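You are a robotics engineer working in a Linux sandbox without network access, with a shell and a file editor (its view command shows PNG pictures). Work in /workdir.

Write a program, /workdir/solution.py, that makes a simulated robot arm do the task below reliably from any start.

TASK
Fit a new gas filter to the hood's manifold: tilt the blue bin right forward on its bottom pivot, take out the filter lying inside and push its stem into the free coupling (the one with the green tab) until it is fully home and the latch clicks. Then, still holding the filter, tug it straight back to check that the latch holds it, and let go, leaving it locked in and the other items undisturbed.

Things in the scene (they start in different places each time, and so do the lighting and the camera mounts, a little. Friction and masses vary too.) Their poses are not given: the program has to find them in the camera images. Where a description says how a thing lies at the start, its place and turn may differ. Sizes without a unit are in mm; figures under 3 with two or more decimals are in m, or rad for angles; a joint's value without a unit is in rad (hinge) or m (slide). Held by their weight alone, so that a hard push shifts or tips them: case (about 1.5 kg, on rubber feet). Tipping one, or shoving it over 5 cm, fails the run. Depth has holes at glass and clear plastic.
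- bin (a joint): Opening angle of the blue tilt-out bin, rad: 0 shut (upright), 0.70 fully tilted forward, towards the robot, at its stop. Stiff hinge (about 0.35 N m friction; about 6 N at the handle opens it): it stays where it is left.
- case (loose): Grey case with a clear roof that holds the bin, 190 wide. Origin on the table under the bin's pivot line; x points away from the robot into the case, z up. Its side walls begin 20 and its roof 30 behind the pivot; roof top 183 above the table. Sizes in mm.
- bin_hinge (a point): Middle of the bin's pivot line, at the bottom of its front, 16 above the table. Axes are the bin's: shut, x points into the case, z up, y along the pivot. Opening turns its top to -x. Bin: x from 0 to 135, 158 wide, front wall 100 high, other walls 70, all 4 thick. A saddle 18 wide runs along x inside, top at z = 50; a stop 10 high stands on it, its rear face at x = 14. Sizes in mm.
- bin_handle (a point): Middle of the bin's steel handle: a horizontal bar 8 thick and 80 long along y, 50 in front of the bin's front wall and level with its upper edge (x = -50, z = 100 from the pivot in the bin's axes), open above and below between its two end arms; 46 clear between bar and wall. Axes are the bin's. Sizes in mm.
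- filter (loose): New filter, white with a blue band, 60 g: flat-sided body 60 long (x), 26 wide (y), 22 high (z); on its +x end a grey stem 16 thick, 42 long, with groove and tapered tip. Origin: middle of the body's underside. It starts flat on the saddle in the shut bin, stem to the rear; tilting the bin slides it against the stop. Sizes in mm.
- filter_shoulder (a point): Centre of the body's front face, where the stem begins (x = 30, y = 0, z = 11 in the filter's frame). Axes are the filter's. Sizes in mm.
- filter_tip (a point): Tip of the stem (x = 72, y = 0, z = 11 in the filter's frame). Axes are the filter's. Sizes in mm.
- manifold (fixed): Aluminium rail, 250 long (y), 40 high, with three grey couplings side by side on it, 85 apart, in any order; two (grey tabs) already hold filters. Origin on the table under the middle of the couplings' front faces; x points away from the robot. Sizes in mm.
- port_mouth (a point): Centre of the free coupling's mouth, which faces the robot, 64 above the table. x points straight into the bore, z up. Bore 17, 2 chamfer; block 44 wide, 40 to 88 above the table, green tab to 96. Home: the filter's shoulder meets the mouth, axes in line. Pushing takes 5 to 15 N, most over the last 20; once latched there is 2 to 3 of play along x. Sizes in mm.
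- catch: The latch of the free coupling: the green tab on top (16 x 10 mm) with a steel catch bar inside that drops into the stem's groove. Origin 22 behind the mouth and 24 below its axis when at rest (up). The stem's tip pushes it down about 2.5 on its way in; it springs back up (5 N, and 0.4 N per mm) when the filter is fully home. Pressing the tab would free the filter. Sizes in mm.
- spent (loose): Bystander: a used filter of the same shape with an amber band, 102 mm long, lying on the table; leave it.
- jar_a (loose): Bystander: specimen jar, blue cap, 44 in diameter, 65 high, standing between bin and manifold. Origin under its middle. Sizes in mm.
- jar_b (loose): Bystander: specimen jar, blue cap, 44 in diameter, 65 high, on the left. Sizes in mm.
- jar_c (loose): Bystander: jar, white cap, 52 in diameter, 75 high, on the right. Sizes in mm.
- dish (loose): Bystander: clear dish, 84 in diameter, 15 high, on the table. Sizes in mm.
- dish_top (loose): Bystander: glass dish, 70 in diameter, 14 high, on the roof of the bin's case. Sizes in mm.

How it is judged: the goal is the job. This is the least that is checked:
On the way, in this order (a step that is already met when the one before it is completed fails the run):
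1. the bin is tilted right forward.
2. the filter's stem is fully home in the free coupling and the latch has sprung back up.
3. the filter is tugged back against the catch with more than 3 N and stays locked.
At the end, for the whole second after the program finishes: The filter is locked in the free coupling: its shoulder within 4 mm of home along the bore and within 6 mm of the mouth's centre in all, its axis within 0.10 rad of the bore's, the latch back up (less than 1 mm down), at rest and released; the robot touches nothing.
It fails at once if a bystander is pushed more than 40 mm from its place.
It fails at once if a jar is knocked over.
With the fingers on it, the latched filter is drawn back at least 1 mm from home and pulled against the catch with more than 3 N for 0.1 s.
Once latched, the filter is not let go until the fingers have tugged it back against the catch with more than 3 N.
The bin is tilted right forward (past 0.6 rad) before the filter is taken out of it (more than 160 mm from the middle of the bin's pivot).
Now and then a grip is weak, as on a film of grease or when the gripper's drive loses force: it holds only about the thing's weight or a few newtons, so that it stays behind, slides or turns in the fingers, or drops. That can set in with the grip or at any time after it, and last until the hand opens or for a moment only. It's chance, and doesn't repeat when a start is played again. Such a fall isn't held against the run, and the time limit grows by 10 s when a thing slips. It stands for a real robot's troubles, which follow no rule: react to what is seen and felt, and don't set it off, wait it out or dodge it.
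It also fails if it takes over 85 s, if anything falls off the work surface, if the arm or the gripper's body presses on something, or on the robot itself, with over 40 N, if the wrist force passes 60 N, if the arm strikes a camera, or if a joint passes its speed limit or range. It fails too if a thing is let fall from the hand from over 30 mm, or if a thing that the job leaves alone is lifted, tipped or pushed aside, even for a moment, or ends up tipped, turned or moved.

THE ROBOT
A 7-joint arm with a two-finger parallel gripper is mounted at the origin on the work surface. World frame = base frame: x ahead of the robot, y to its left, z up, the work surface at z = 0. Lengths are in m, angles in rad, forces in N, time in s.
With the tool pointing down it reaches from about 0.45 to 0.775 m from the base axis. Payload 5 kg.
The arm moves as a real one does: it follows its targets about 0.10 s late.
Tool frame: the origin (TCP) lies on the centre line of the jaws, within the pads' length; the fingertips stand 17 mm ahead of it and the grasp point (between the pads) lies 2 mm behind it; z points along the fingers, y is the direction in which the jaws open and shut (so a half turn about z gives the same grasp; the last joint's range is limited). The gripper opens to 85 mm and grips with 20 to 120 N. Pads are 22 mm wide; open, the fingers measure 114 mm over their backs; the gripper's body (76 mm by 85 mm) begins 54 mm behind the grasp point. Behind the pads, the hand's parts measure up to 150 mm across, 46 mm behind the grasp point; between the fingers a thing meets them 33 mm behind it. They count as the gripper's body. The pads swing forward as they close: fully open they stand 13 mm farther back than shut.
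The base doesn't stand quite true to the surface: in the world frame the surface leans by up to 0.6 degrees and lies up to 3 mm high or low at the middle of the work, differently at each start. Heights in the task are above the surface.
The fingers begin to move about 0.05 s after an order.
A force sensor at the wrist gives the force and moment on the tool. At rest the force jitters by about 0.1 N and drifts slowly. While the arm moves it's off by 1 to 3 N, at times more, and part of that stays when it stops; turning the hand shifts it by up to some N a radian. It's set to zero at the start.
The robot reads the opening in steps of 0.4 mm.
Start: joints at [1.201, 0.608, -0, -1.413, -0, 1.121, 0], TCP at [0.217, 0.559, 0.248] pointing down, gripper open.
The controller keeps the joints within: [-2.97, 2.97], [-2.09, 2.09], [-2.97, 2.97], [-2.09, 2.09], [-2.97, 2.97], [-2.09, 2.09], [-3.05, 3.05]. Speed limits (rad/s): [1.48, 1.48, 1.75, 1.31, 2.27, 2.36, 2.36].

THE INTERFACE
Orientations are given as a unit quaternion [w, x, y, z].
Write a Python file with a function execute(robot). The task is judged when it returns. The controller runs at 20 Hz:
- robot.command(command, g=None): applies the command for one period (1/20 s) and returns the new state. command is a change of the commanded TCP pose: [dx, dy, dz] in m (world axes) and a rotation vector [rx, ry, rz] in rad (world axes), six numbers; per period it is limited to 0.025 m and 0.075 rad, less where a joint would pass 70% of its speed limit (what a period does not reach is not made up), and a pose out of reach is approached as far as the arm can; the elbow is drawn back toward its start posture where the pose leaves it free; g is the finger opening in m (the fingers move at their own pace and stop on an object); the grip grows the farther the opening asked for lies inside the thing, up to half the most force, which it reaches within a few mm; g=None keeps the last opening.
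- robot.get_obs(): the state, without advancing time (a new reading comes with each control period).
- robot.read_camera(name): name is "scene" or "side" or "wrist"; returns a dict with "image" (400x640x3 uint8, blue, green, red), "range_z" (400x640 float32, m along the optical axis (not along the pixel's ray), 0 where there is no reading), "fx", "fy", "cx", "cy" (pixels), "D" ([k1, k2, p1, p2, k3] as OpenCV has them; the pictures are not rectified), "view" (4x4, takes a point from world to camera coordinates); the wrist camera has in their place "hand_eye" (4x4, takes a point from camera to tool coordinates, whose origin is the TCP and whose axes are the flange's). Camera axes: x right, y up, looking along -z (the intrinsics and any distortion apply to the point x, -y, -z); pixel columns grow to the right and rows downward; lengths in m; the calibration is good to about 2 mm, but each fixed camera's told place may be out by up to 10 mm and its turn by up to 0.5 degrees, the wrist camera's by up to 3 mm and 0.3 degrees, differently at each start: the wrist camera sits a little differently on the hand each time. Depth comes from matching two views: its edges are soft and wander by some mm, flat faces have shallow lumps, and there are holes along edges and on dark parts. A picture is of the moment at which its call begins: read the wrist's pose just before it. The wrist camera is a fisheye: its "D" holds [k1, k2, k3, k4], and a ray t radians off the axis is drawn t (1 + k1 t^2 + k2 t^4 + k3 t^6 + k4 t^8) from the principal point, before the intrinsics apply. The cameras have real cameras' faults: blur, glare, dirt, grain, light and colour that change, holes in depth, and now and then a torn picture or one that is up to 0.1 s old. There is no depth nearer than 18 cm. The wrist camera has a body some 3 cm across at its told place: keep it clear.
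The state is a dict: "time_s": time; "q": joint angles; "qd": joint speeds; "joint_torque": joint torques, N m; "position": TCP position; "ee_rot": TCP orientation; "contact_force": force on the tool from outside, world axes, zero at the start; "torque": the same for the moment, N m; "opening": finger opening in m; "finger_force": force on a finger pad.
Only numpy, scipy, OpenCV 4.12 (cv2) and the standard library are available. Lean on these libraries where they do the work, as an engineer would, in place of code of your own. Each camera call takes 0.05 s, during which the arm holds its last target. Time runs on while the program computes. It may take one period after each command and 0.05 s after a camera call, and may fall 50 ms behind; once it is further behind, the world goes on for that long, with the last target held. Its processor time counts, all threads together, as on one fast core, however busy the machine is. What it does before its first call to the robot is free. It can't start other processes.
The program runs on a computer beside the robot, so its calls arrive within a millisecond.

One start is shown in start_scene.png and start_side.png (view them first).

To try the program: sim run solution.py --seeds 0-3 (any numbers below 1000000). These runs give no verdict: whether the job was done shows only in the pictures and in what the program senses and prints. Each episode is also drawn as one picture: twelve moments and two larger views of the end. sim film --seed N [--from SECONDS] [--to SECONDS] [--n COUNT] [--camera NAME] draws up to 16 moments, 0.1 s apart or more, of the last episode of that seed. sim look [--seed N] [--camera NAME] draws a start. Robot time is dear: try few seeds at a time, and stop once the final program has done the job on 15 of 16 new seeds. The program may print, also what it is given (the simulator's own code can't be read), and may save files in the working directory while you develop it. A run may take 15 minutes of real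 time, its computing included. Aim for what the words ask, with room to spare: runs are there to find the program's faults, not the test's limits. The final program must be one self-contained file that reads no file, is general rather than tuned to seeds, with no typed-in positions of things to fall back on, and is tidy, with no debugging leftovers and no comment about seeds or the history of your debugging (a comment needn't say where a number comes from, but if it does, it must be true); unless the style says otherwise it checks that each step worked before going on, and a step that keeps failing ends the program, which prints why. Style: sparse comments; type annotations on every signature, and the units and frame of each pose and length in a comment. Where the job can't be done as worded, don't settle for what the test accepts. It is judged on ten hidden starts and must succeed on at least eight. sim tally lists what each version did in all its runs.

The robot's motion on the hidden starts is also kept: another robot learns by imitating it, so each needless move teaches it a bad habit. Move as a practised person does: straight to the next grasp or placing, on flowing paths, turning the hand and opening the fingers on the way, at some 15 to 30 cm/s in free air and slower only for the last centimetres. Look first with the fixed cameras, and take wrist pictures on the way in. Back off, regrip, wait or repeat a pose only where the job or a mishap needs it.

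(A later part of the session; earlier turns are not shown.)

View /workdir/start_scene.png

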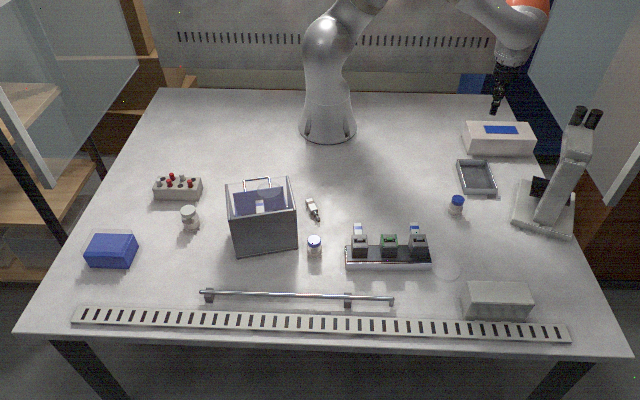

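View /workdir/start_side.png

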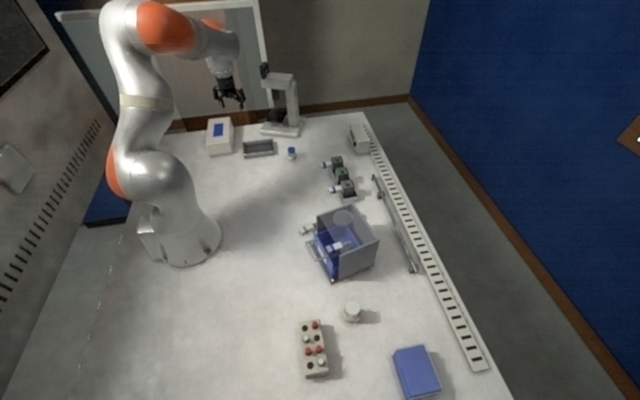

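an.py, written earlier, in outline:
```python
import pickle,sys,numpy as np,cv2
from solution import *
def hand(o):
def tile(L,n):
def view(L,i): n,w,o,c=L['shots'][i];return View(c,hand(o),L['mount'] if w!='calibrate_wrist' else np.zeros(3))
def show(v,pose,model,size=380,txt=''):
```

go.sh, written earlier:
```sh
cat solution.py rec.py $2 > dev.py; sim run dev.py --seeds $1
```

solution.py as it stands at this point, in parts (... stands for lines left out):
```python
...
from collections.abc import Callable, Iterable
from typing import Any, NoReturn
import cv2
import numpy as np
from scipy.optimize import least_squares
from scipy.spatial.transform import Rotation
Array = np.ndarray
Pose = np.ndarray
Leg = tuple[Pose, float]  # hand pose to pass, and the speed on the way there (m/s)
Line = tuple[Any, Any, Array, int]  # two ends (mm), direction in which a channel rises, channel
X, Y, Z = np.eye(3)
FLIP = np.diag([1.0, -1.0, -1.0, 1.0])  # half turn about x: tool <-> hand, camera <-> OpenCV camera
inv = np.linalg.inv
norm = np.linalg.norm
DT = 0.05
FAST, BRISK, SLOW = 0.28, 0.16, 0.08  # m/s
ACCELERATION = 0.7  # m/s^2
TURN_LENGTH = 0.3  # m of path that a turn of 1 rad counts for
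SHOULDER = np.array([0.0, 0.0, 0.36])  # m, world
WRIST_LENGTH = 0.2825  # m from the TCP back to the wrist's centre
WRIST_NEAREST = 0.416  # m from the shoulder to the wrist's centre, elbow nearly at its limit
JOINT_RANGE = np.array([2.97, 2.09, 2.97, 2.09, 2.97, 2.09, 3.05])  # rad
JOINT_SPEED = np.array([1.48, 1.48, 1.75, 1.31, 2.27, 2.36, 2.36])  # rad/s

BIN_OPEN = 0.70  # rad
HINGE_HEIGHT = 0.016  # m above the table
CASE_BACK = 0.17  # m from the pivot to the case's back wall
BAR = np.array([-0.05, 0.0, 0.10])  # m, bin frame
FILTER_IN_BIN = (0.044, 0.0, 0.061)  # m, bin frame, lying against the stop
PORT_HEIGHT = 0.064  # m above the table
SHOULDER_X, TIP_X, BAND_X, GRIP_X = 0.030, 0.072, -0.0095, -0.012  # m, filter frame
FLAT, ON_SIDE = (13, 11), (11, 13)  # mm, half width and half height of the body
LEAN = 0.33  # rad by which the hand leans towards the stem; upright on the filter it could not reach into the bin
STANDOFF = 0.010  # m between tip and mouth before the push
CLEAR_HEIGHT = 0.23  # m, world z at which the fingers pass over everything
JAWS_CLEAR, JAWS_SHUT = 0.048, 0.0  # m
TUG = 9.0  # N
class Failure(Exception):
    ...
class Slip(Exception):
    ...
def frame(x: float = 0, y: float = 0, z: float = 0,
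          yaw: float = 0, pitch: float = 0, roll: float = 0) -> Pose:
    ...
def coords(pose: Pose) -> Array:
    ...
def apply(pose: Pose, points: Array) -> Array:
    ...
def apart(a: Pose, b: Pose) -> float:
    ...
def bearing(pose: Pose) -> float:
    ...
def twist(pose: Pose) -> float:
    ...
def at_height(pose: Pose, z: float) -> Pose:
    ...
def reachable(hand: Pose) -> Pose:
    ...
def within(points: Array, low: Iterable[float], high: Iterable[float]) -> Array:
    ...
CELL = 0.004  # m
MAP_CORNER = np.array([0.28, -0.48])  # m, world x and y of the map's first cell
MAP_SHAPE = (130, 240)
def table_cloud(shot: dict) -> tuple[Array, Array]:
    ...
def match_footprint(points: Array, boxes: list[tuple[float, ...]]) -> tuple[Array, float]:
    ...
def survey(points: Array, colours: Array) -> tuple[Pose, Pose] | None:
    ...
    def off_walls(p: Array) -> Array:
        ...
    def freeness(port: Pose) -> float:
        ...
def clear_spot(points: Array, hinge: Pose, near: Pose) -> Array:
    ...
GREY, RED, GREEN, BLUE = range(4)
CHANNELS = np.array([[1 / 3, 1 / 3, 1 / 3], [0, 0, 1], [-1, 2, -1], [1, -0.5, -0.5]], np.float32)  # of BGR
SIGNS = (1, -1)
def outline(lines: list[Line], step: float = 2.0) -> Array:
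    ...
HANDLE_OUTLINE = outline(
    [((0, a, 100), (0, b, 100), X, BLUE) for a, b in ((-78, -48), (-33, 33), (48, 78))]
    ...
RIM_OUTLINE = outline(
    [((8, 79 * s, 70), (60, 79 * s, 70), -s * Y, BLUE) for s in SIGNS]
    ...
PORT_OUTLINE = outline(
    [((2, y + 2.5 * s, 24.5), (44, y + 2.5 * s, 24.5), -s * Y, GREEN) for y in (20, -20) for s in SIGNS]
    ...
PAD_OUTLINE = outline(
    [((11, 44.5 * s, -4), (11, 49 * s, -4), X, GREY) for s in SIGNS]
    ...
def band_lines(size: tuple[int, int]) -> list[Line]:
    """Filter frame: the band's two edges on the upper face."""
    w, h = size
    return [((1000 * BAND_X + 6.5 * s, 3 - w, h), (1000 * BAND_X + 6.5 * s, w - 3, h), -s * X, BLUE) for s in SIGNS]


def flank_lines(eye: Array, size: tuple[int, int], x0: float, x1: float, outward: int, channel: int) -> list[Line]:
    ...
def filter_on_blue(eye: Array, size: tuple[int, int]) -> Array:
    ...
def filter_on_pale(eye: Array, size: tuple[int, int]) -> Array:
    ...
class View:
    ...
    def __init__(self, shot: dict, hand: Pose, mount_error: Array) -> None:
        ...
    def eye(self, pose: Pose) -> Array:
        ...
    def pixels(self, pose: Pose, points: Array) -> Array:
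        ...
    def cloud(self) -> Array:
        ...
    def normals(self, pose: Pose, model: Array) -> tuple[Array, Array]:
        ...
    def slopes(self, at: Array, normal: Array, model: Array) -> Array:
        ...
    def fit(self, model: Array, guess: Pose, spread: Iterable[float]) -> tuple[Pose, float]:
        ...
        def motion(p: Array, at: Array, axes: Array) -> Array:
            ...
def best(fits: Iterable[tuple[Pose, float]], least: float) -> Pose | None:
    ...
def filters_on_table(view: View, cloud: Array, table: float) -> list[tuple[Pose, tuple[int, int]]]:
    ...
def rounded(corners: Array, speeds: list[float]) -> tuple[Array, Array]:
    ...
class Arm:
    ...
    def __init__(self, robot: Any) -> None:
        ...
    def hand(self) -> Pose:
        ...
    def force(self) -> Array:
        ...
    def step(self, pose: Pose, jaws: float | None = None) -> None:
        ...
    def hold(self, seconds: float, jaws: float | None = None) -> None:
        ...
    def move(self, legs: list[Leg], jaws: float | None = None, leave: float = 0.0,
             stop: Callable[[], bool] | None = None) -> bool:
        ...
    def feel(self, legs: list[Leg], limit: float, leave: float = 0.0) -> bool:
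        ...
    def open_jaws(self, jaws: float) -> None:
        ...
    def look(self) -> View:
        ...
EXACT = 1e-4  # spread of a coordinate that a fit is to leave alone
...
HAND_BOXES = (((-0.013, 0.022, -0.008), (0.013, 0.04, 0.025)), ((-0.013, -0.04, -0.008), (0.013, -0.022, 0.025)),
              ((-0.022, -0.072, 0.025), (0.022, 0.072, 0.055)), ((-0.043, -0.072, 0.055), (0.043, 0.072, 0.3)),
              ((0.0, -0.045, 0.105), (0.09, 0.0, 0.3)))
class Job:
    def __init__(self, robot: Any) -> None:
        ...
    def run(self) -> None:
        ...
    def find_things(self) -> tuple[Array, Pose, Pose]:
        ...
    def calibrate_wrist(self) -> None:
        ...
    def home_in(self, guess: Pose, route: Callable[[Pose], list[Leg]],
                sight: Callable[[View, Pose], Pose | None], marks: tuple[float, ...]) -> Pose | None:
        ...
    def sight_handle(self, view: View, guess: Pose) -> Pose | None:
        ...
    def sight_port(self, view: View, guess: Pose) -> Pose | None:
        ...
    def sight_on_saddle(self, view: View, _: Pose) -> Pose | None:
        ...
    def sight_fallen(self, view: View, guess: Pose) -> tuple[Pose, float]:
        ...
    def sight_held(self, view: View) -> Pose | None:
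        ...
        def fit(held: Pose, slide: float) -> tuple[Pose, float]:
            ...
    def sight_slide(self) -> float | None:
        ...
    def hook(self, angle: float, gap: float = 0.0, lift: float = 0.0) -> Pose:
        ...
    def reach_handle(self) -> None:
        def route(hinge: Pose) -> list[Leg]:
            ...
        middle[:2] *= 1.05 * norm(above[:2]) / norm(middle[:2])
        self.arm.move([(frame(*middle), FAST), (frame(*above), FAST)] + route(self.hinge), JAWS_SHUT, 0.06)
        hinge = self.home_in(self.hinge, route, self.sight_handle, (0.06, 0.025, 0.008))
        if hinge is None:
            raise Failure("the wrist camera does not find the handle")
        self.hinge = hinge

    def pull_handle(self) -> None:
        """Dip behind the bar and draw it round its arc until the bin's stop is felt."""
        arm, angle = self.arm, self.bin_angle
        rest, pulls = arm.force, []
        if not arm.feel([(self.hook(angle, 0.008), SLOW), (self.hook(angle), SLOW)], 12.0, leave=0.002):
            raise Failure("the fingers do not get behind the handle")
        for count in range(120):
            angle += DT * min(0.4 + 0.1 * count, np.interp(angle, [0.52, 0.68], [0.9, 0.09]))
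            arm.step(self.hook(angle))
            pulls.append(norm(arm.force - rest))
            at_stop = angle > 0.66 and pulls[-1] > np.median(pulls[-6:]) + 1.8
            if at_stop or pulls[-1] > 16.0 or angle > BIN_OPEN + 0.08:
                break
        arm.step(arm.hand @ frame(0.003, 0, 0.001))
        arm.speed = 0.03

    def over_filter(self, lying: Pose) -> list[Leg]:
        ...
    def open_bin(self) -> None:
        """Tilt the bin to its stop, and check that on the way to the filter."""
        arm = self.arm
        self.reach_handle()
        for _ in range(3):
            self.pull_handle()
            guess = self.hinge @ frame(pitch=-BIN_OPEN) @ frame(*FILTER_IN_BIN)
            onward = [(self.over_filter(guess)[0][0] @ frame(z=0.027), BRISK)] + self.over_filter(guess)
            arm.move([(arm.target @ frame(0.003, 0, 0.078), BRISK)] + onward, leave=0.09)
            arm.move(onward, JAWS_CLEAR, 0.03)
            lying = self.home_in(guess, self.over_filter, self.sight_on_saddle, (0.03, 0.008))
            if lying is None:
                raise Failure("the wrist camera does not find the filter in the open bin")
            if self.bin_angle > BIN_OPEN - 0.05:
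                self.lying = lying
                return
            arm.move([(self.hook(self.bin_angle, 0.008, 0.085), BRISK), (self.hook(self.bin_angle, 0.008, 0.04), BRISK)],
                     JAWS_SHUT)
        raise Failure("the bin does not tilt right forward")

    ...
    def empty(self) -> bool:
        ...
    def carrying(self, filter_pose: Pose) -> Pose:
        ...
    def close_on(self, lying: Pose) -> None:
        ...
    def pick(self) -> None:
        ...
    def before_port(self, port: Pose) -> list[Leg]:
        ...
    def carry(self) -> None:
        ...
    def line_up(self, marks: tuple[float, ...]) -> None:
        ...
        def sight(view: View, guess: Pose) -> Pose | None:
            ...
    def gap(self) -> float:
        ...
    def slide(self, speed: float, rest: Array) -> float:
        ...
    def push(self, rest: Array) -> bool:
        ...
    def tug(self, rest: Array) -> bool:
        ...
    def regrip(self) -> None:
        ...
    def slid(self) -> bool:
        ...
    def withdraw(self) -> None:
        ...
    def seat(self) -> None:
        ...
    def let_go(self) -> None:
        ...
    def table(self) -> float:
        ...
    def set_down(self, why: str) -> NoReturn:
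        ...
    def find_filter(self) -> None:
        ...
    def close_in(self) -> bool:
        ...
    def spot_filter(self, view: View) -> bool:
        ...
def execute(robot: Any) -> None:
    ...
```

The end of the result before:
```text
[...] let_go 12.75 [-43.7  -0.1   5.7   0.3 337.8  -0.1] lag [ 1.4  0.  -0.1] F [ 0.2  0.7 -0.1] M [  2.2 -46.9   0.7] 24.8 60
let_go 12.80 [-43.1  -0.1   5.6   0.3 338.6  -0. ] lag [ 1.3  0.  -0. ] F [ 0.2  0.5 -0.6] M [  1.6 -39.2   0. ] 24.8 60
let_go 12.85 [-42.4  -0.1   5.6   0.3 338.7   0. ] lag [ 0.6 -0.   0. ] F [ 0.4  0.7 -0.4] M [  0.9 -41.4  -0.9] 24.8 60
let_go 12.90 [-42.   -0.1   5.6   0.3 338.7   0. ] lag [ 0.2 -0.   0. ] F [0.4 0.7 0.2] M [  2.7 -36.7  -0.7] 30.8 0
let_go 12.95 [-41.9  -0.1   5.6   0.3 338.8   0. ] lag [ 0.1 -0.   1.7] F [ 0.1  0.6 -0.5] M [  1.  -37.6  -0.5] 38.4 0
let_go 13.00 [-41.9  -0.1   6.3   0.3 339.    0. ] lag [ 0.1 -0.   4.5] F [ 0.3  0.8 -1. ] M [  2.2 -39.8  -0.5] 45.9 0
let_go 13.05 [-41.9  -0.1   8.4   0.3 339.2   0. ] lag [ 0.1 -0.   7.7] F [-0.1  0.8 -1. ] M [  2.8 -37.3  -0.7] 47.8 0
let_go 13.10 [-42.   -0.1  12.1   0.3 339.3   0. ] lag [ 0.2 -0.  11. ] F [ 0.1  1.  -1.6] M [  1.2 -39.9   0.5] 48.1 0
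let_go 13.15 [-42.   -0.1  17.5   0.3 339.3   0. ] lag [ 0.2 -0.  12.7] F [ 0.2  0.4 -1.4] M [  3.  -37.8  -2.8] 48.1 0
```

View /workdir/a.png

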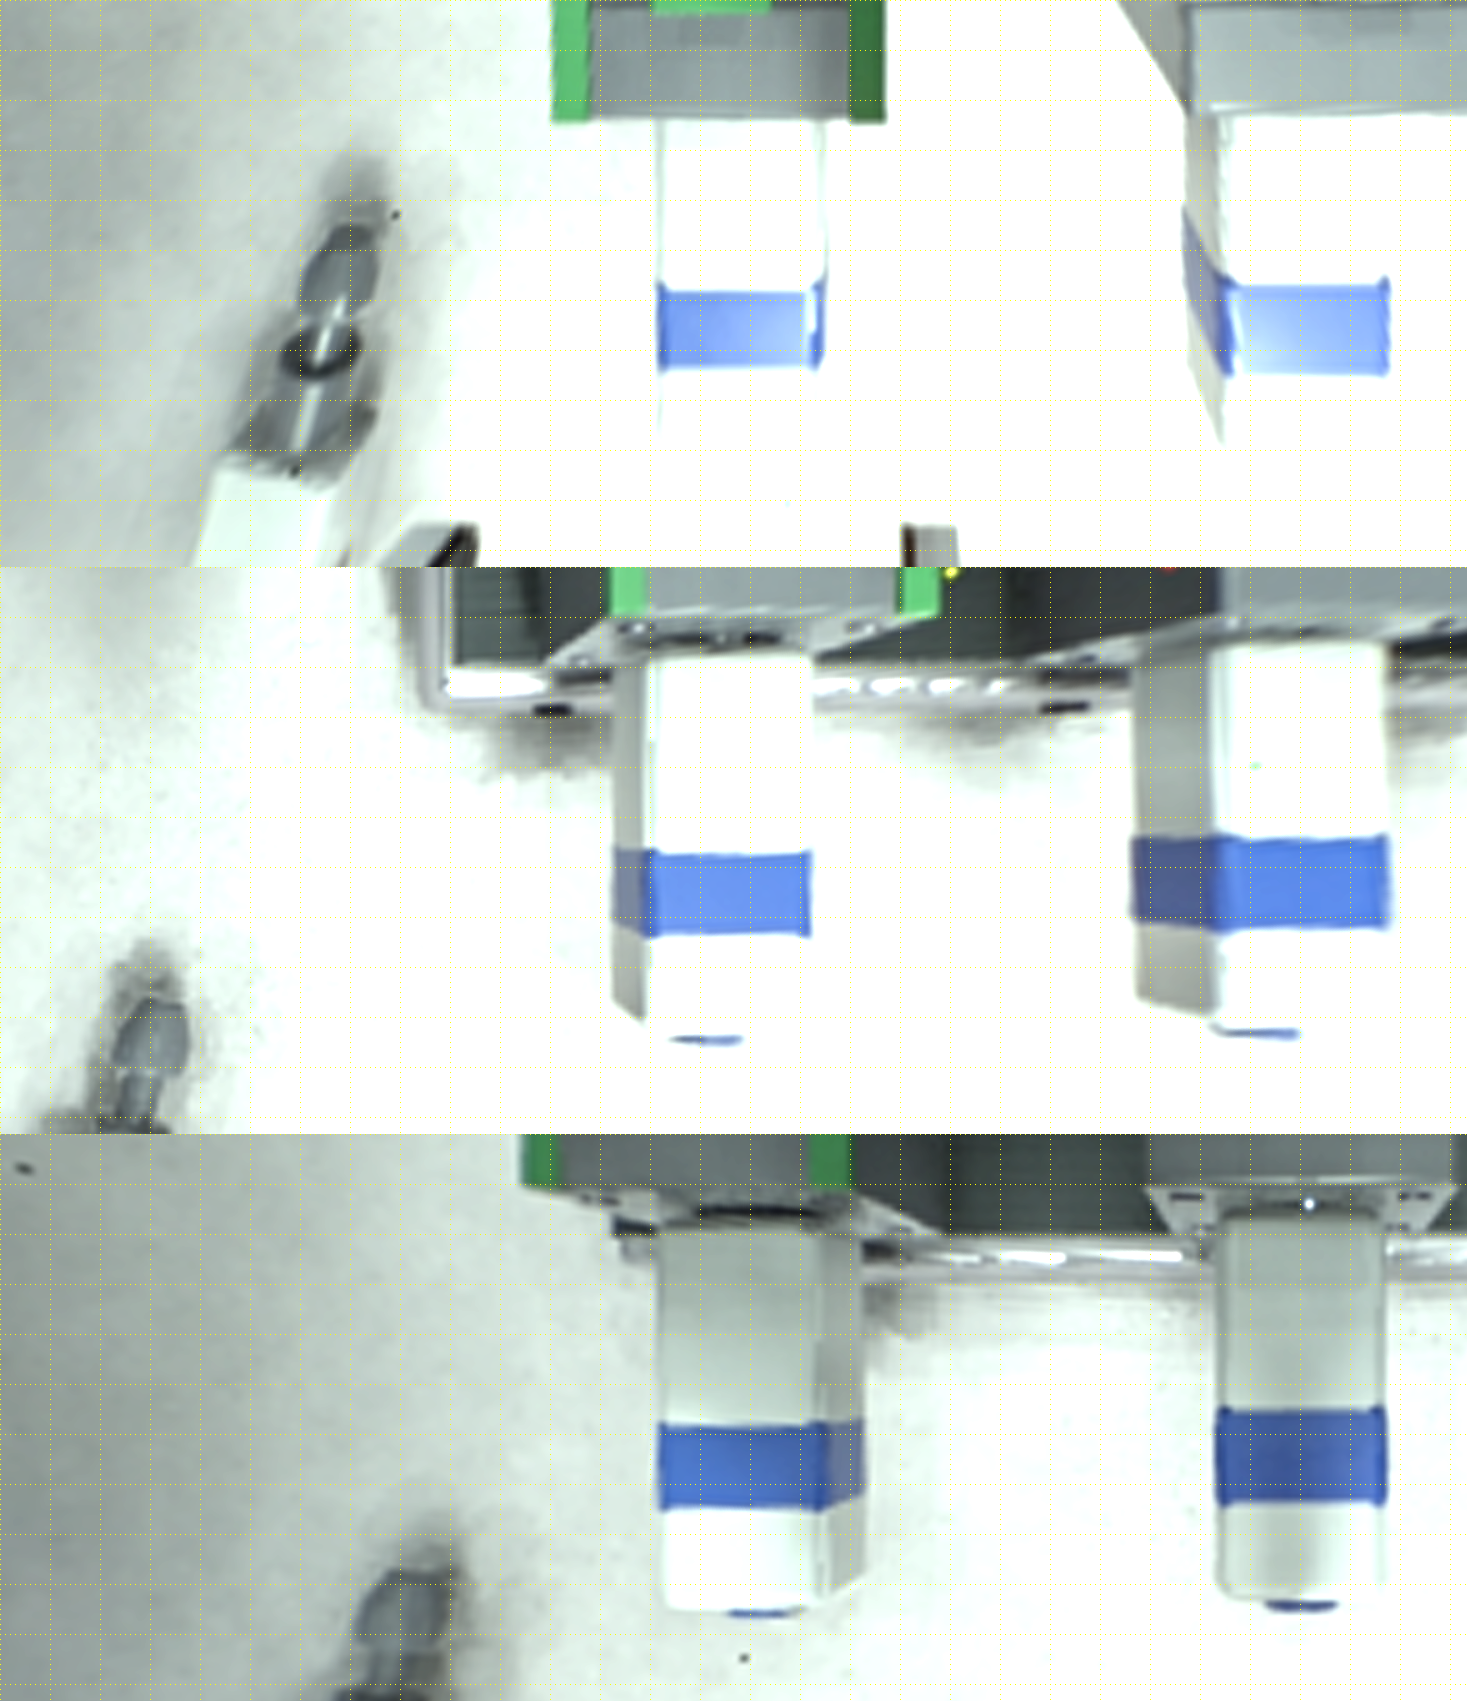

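```bash
cd /workdir; sed -i 's/0.030, 0.072, -0.0095, -0.012/0.030, 0.072, -0.010, -0.012/; s/BAND_X + 6.5 \* s/BAND_X + 6 * s/g' solution.py
cat > summ.py <<'E'
from an import *
import itertools
def grid(lo,hi,n=5): return np.array(list(itertools.product(*[np.linspace(a,b,n) for a,b in zip(lo,hi)])))/1000
def dist(P,lo,hi): return norm(np.maximum(np.maximum(np.array(lo)/1000-P,P-np.array(hi)/1000),0),axis=1).min()*1000
HB=np.vstack([grid((-20,-65,25),(20,65,55)),grid((-38,-43,56),(38,43,130)),[[.052*np.cos(a),.052*np.sin(a),z] for a in np.arange(0,6.3,.4) for z in(.14,.18,.22)]])
CAM=np.array([[.0705,-.022,.126]]);FIL=np.vstack([grid((-30,-13,-11),(30,13,11),3),[[x,r*np.cos(a),r*np.sin(a)] for x,r in((.046,.008),(.062,.008),(.072,.0045)) for a in np.arange(0,6.3,.8)]])
CASE=[((30,-95,162),(172,95,167)),((35,-85,167),(165,85,181)),((20,89,-16),(172,95,167)),((20,-95,-16),(172,-89,167))]
for fn in sys.argv[1:]:
    L=pickle.load(open(fn,'rb'));J=L['job'];H,P=J['hinge'],J['port'];S=L['steps']
    print('==',fn,'r %.3f'%norm(H[:2,3]),'port',coords(inv(H)@P)[[0,1,3]]*1000,'bin %.3f'%J['bin_angle'],'held',coords(inv(J['held']))*1000,'mount',L['mount']*1000)
    B={}
    for f in L['fits']:
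        k=(f['shot'],f['who'],f['spread'][0]<.001);B[k]=max(B.get(k,0),f['match'])
    print('  ',' '.join('%s:%.2f'%(k[1].replace('sight_','')[:6],m) for k,m in B.items()))
    F={}
    for w,c,g,o in S: F[w]=max(F.get(w,0),norm(o['contact_force']))
    print('   F',' '.join('%s:%.1f'%k for k in F.items()))
    cl=[(min(dist(apply(inv(H)@hand(o),HB),*b) for b in CASE),min(dist(apply(inv(H)@hand(o),CAM),*b) for b in CASE)-15,min(dist(apply(inv(H)@hand(o)@J['held'],FIL),*b) for b in CASE) if w in('carry',) else 999) for w,c,g,o in S]
    sl=[o for w,c,g,o in S if w=='slide'];pl=[o for w,c,g,o in S if w=='pull_handle']
    if sl:
        gap=np.array([-apply(inv(P)@hand(o)@J['held'],.03*X)[0]*1000 for o in sl]);f=np.array([(o['contact_force']-sl[0]['contact_force'])@P[:3,:3] for o in sl]);k=gap.argmin()
        print('   home gap %.1f push %.1f drag %.1f lat'%(gap[k],-f[:,0].min(),-f[:k][gap[:k]>2,0].min()),abs(f[:k,1:]).max(0),'tug %.1f for %.2fs back %.1f'%(f[:,0].max(),(f[k:,0]>6).sum()*.05,gap[-1]-gap[k]),'dyz',(coords(inv(P)@hand(sl[k])@J['held'])*1000)[1:3])
    print('   clear hand/cam/filter',np.min(cl,0),'pull end',coords(inv(H)@hand(pl[-1]))[[0,2]]*1000,'qd',np.max([abs(s[3]['qd'])/JOINT_SPEED for s in S],0)*100,'q4 %.3f'%min(s[3]['q'][3] for s in S),'minfinger',min([o['finger_force'] for w,c,g,o in S if w in('carry','slide')] or [0]).__round__())
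E
cat > gs.sh <<'E'
sh go.sh $1 $2 | grep -v -e printed -e drawn | sed 's/(forces smoothed.*limit)//' | tee last.txt; python3 summ.py $(grep -o 'data/r.*pkl' last.txt)
E
sh gs.sh 10-15
```

```text
seed 10: ran (15.72 s, 0.07 s of it while the program computed)
  peaks : {'wrist_N': 16.64, 'joint_speed': 0.47}
    The filter is locked in and held the tug.
    data/r21815633_1129.pkl
seed 11: ran (15.12 s, 0.07 s of it while the program computed)
  peaks : {'wrist_N': 14.6, 'joint_speed': 0.49}
    The filter is locked in and held the tug.
    data/r21814519_4706.pkl
seed 12: ran (17.46 s, 0.06 s of it while the program computed)
  peaks : {'wrist_N': 18.21, 'joint_speed': 0.4}
    The filter is locked in and held the tug.
    data/r21816805_6306.pkl
seed 13: stopped at 12.17 s: the force at the wrist passed 60 N (12.17 s, 0.06 s of it while the program computed)
  peaks : {'wrist_N': 60.24, 'joint_speed': 0.38}
    data/r21813211_1706.pkl
seed 14: ran (10.16 s, 0.06 s of it while the program computed)
  peaks : {'wrist_N': 7.5, 'joint_speed': 0.35}
    Stopped: the wrist camera does not find the filter in the open bin.
    data/r21824480_2655.pkl
seed 15: ran (15.15 s, 0.05 s of it while the program computed)
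  peaks : {'wrist_N': 14.46, 'joint_speed': 0.55}
    The filter is locked in and held the tug.
    data/r21829608_637.pkl
6 run
== data/r21815633_1129.pkl r 0.586 port [  12.6 -512.6   70.9] bin 0.692 held [ -9.3  -0.5   6.   -1.1 313.9   0. ] mount [ 4.  -2.4  0.1]
   calibr:0.85 handle:0.97 handle:0.77 on_sad:0.73 on_sad:0.86 on_sad:0.85 on_sad:0.84 slide:1.00 held:0.95 port:1.00 held:0.95 port:1.00 let_go:1.00
   F reach_handle:2.6 pull_handle:7.8 open_bin:2.6 pick:2.4 close_on:0.7 carry:2.6 line_up:2.2 seat:1.8 slide:18.0 let_go:10.3
   home gap 0.3 push 16.9 drag 8.7 lat [2.9 9.7] tug 15.0 for 0.30s back 3.6 dyz [ 0.7 -1.7]
   clear hand/cam/filter [28.5 30.1 12.3] pull end [-88.9  41.9] qd [40.9 25.7 21.9 37.3 10.4 46.1 28.4] q4 -1.991 minfinger 59
== data/r21814519_4706.pkl r 0.593 port [  27.9 -286.3  115.4] bin 0.690 held [ -9.2  -0.7   5.9  -2.  328.8   0. ] mount [4.9 0.2 0.3]
   calibr:0.84 handle:0.97 handle:0.83 on_sad:0.79 on_sad:0.69 on_sad:0.89 on_sad:0.71 slide:1.00 held:0.95 port:0.98 held:0.97 port:0.98 let_go:1.00
   F reach_handle:2.8 pull_handle:8.0 open_bin:2.7 pick:2.1 close_on:0.8 carry:2.9 line_up:2.4 seat:1.3 slide:16.1 let_go:10.4
   home gap 0.2 push 15.0 drag 4.9 lat [1.9 8.4] tug 14.4 for 0.30s back 3.5 dyz [ 0.1 -1. ]
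   clear hand/cam/filter [28.9 29.8 11.7] pull end [-88.7  42.4] qd [49.3 27.  32.2 18.3 22.9 27.8 37. ] q4 -1.971 minfinger 59
== data/r21816805_6306.pkl r 0.546 port [-211.3  558.1  118.6] bin 0.693 held [ -8.4  -0.5   7.1  -1.1 323.1   0. ] mount [ 1.6 -0.7 -2.8]
   calibr:0.84 handle:0.78 handle:0.81 handle:0.83 on_sad:0.79 on_sad:0.91 on_sad:0.63 on_sad:0.97 slide:1.00 held:0.95 port:1.00 held:1.00 port:0.98 let_go:1.00
   F reach_handle:2.4 pull_handle:7.1 open_bin:3.4 pick:2.3 close_on:0.6 carry:2.4 line_up:2.3 seat:1.4 slide:19.8 let_go:10.4
   home gap 0.1 push 18.6 drag 8.3 lat [3.  9.3] tug 14.7 for 0.35s back 3.6 dyz [ 0.3 -1.1]
   clear hand/cam/filter [28.6 30.3 13.9] pull end [-88.9  41.9] qd [36.  24.1 16.6 33.6  8.1 39.9 25.7] q4 -2.078 minfinger 59
== data/r21813211_1706.pkl r 0.542 port [ -23.6  514.3 -163.7] bin 0.702 held [ -8.4  -0.4   6.8  -0.7 313.6   0. ] mount [ 2.6  1.  -2.1]
   calibr:0.84 handle:0.78 handle:0.74 handle:0.74 on_sad:0.84 on_sad:0.84 on_sad:0.89 on_sad:0.89 slide:1.00 held:0.77 port:1.00 held:0.92 port:1.00
   F reach_handle:2.7 pull_handle:7.5 open_bin:2.7 pick:2.2 close_on:1.2 carry:2.6 line_up:73.3
   clear hand/cam/filter [28.6 31.5 14.6] pull end [-89.5  40.4] qd [38.  24.1 24.2 37.6 14.2 37.3 31.5] q4 -2.078 minfinger 59
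== data/r21824480_2655.pkl r 0.619 port [ -3.8 612.8  48. ] bin 0.000 held [-10.4   0.    4.7   0.  330.    0. ] mount [ 3.6  0.2 -1.6]
   calibr:0.85 handle:0.78 handle:0.83 handle:0.81 on_sad:0.51 on_sad:0.44 on_sad:0.40 on_sad:0.42 on_sad:0.39 on_sad:0.40 on_sad:0.41 on_sad:0.40
   F reach_handle:2.8 pull_handle:7.5 open_bin:2.9
   clear hand/cam/filter [ 28.5  45.4 999. ] pull end [-88.7  42.5] qd [35.6 20.1 23.2 25.  13.9 15.3 13.1] q4 -1.800 minfinger 0
== data/r21829608_637.pkl r 0.542 port [  80.2 -281.6  233. ] bin 0.692 held [ -9.6  -0.4   5.8  -1.  314.    0. ] mount [ 2.1 -3.3 -2.7]
   calibr:0.84 handle:0.76 handle:0.80 handle:0.78 on_sad:0.78 on_sad:0.93 on_sad:0.64 on_sad:0.88 slide:1.00 held:0.95 port:1.00 held:0.95 port:1.00 let_go:1.00
   F reach_handle:2.8 pull_handle:8.7 open_bin:3.1 pick:1.9 close_on:0.7 carry:3.1 line_up:1.7 seat:1.6 slide:15.0 let_go:10.4
   home gap -0.5 push 12.4 drag 4.0 lat [3.3 6.1] tug 14.7 for 0.30s back 3.5 dyz [ 0.5 -0.4]
   clear hand/cam/filter [28.6 30.1 11.8] pull end [-89.   41.4] qd [54.3 31.1 33.6 32.3 24.2 33.4 41.5] q4 -2.058 minfinger 59
```

```bash
cd /workdir; python3 an.py data/r21824480_2655.pkl | head -8; cp a.png c.png; python3 an.py data/r21813211_1706.pkl line_up; ls pics
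```

View /workdir/b.png

View /workdir/c.png

```text
mount [ 3.6  0.2 -1.6]
calibrate_wrist 0.16 [ 215.7  556.   249.9 1201.     0.    -0. ] d [-3.6 -0.2  1.6 -0.  -0.  -0. ] 0.85
sight_handle 4.16 [ 530.9 -312.7   15.6   21.7    0.     0. ] d [  1.8   6.5  -0.4 -15.9   0.    0. ] 0.78
sight_handle 4.46 [ 531.3 -318.6   16.3   20.8    0.    -0. ] d [ 0.3 -5.9  0.7 -0.9  0.  -0. ] 0.83
sight_handle 4.61 [ 531.3 -318.5   16.    22.     0.    -0. ] d [-0.   0.  -0.3  1.2  0.  -0. ] 0.81
sight_on_saddle 8.16 [ 531.3 -318.6   16.    22.  -709.7    0. ] d [-0.  -0.  -0.  -0.  -9.7  0. ] 0.51
sight_on_saddle 8.36 [ 531.3 -318.6   16.    22.  -706.6    0. ] d [ 0.  -0.   0.  -0.  -6.6  0. ] 0.44
sight_on_saddle 8.56 [ 531.3 -318.5   16.    22.  -601.2   -0. ] d [ 0.  -0.   0.   0.  23.8  0. ] 0.4
mount [ 2.6  1.  -2.1]
calibrate_wrist 0.16 [ 216.9  556.7  250.5 1201.     0.    -0. ] d [-2.6 -1.   2.1 -0.  -0.   0. ] 0.84
sight_handle 3.46 [ 510.8 -182.9   16.9  -86.     0.    -0. ] d [ 7.3 -1.9  0.9 -9.2  0.  -0. ] 0.78
sight_handle 3.76 [ 511.4 -177.8   17.6  -84.8    0.    -0. ] d [ 0.1  5.1  0.7  1.2  0.  -0. ] 0.74
sight_handle 3.91 [ 511.5 -178.    16.6  -85.     0.    -0. ] d [ 0.1 -0.1 -1.  -0.2  0.  -0. ] 0.74
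sight_on_saddle 7.66 [ 511.5 -177.9   16.6  -85.  -692.3   -0. ] d [ 0.   0.   0.  -0.   7.7 -0. ] 0.84
sight_on_saddle 7.66 [ 507.1 -179.2   92.3  -27.4 -691.5  -36.7] d [ 1.  -1.7 -0.  44.4  0.   0. ] 0.84
sight_on_saddle 7.86 [ 511.5 -177.9   16.6  -85.  -701.8   -0. ] d [-0.   0.  -0.   0.  -1.8 -0. ] 0.89
sight_on_saddle 7.86 [ 507.1 -179.2   92.8  -31.7 -701.1  -34.4] d [ 1.9 -1.7 -0.  40.8  0.   0. ] 0.89
sight_slide 8.96 [ 499.6 -178.5  103.   -32.3 -688.6  -33.7] d [0.6 0.  0.  0.  0.  0. ] 1.0
sight_held 11.66 [ 442.5  356.1  133.3 -275.7    4.5    0.4] d [-1.3  0.3 -1.6  0.5  8.1  0. ] 0.77
sight_port 11.66 [ 531.6  336.9   63.9 -245.3   -0.    -0. ] d [-2.2  0.6 -0.1 34.7 -0.  -0. ] 1.0
sight_held 11.96 [ 446.9  359.5   96.  -264.9   12.7    0. ] d [-0.8  0.2 -0.7  0.2  8.3  0. ] 0.92
sight_port 11.96 [ 531.7  336.5   63.9 -248.7    0.    -0. ] d [ 0.2 -0.3  0.1 -3.4  0.  -0. ] 1.0
line_u 11.76 [-99.9   1.   64.1 -29.8 329.2  -0.2] lag [ 1.4  0.6 -9.7] F [ 0.2  1.6 -0.9] M [  0.8 -35.3  -2.1] 24.8 59
line_u 11.81 [-99.2   1.5  59.4 -28.4 328.9   0.1] lag [  1.8  -0.2 -12.5] F [0.2 1.4 1.2] M [  1.1 -33.5  -2.2] 24.8 59
line_u 11.86 [-98.2   1.6  53.2 -25.  328.    0.2] lag [  1.9  -0.5 -13.5] F [ 0.9  1.3 -0.9] M [ -0.7 -36.   -2.1] 24.8 59
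line_u 11.91 [-97.2   1.3  46.2 -21.  327.2   0.2] lag [  2.   -0.6 -13.8] F [ 0.9  0.9 -0.6] M [ -0.8 -37.4  -1. ] 24.8 59
line_u 11.96 [-96.1   1.1  38.9 -16.8 326.3   0.1] lag [  2.   -0.6 -13.7] F [ 1.1 -0.  -0.6] M [ -1.5 -37.3  -0.6] 24.8 59
line_u 12.06 [-94.6   0.4  27.3 -10.3 325.   -0.5] lag [ 1.8 -0.3 -9.1] F [ 0.4 -0.1 -0.9] M [ -3.6 -35.1  -1.1] 24.8 59
line_u 12.11 [-93.6   0.4  23.   -7.9 322.8  -0. ] lag [  2.   -0.5 -10.2] F [0.8 0.9 0.2] M [  0.1 -34.3  -0.8] 24.8 59
line_u 12.16 [-92.5   0.2  18.   -5.4 319.9   0.2] lag [ 1.6 -0.5 -8.9] F [ 7.4 -4.3 72.8] M [ 33.9 331.7  19.8] 24.8 106
film_10_1.png
film_11_1.png
film_12_5.png
film_13_4.png
film_19_10.png
film_19_11.png
film_19_12.png
film_19_13.png
film_19_14.png
film_19_15.png
film_9_5.png
part_0_5.png
```

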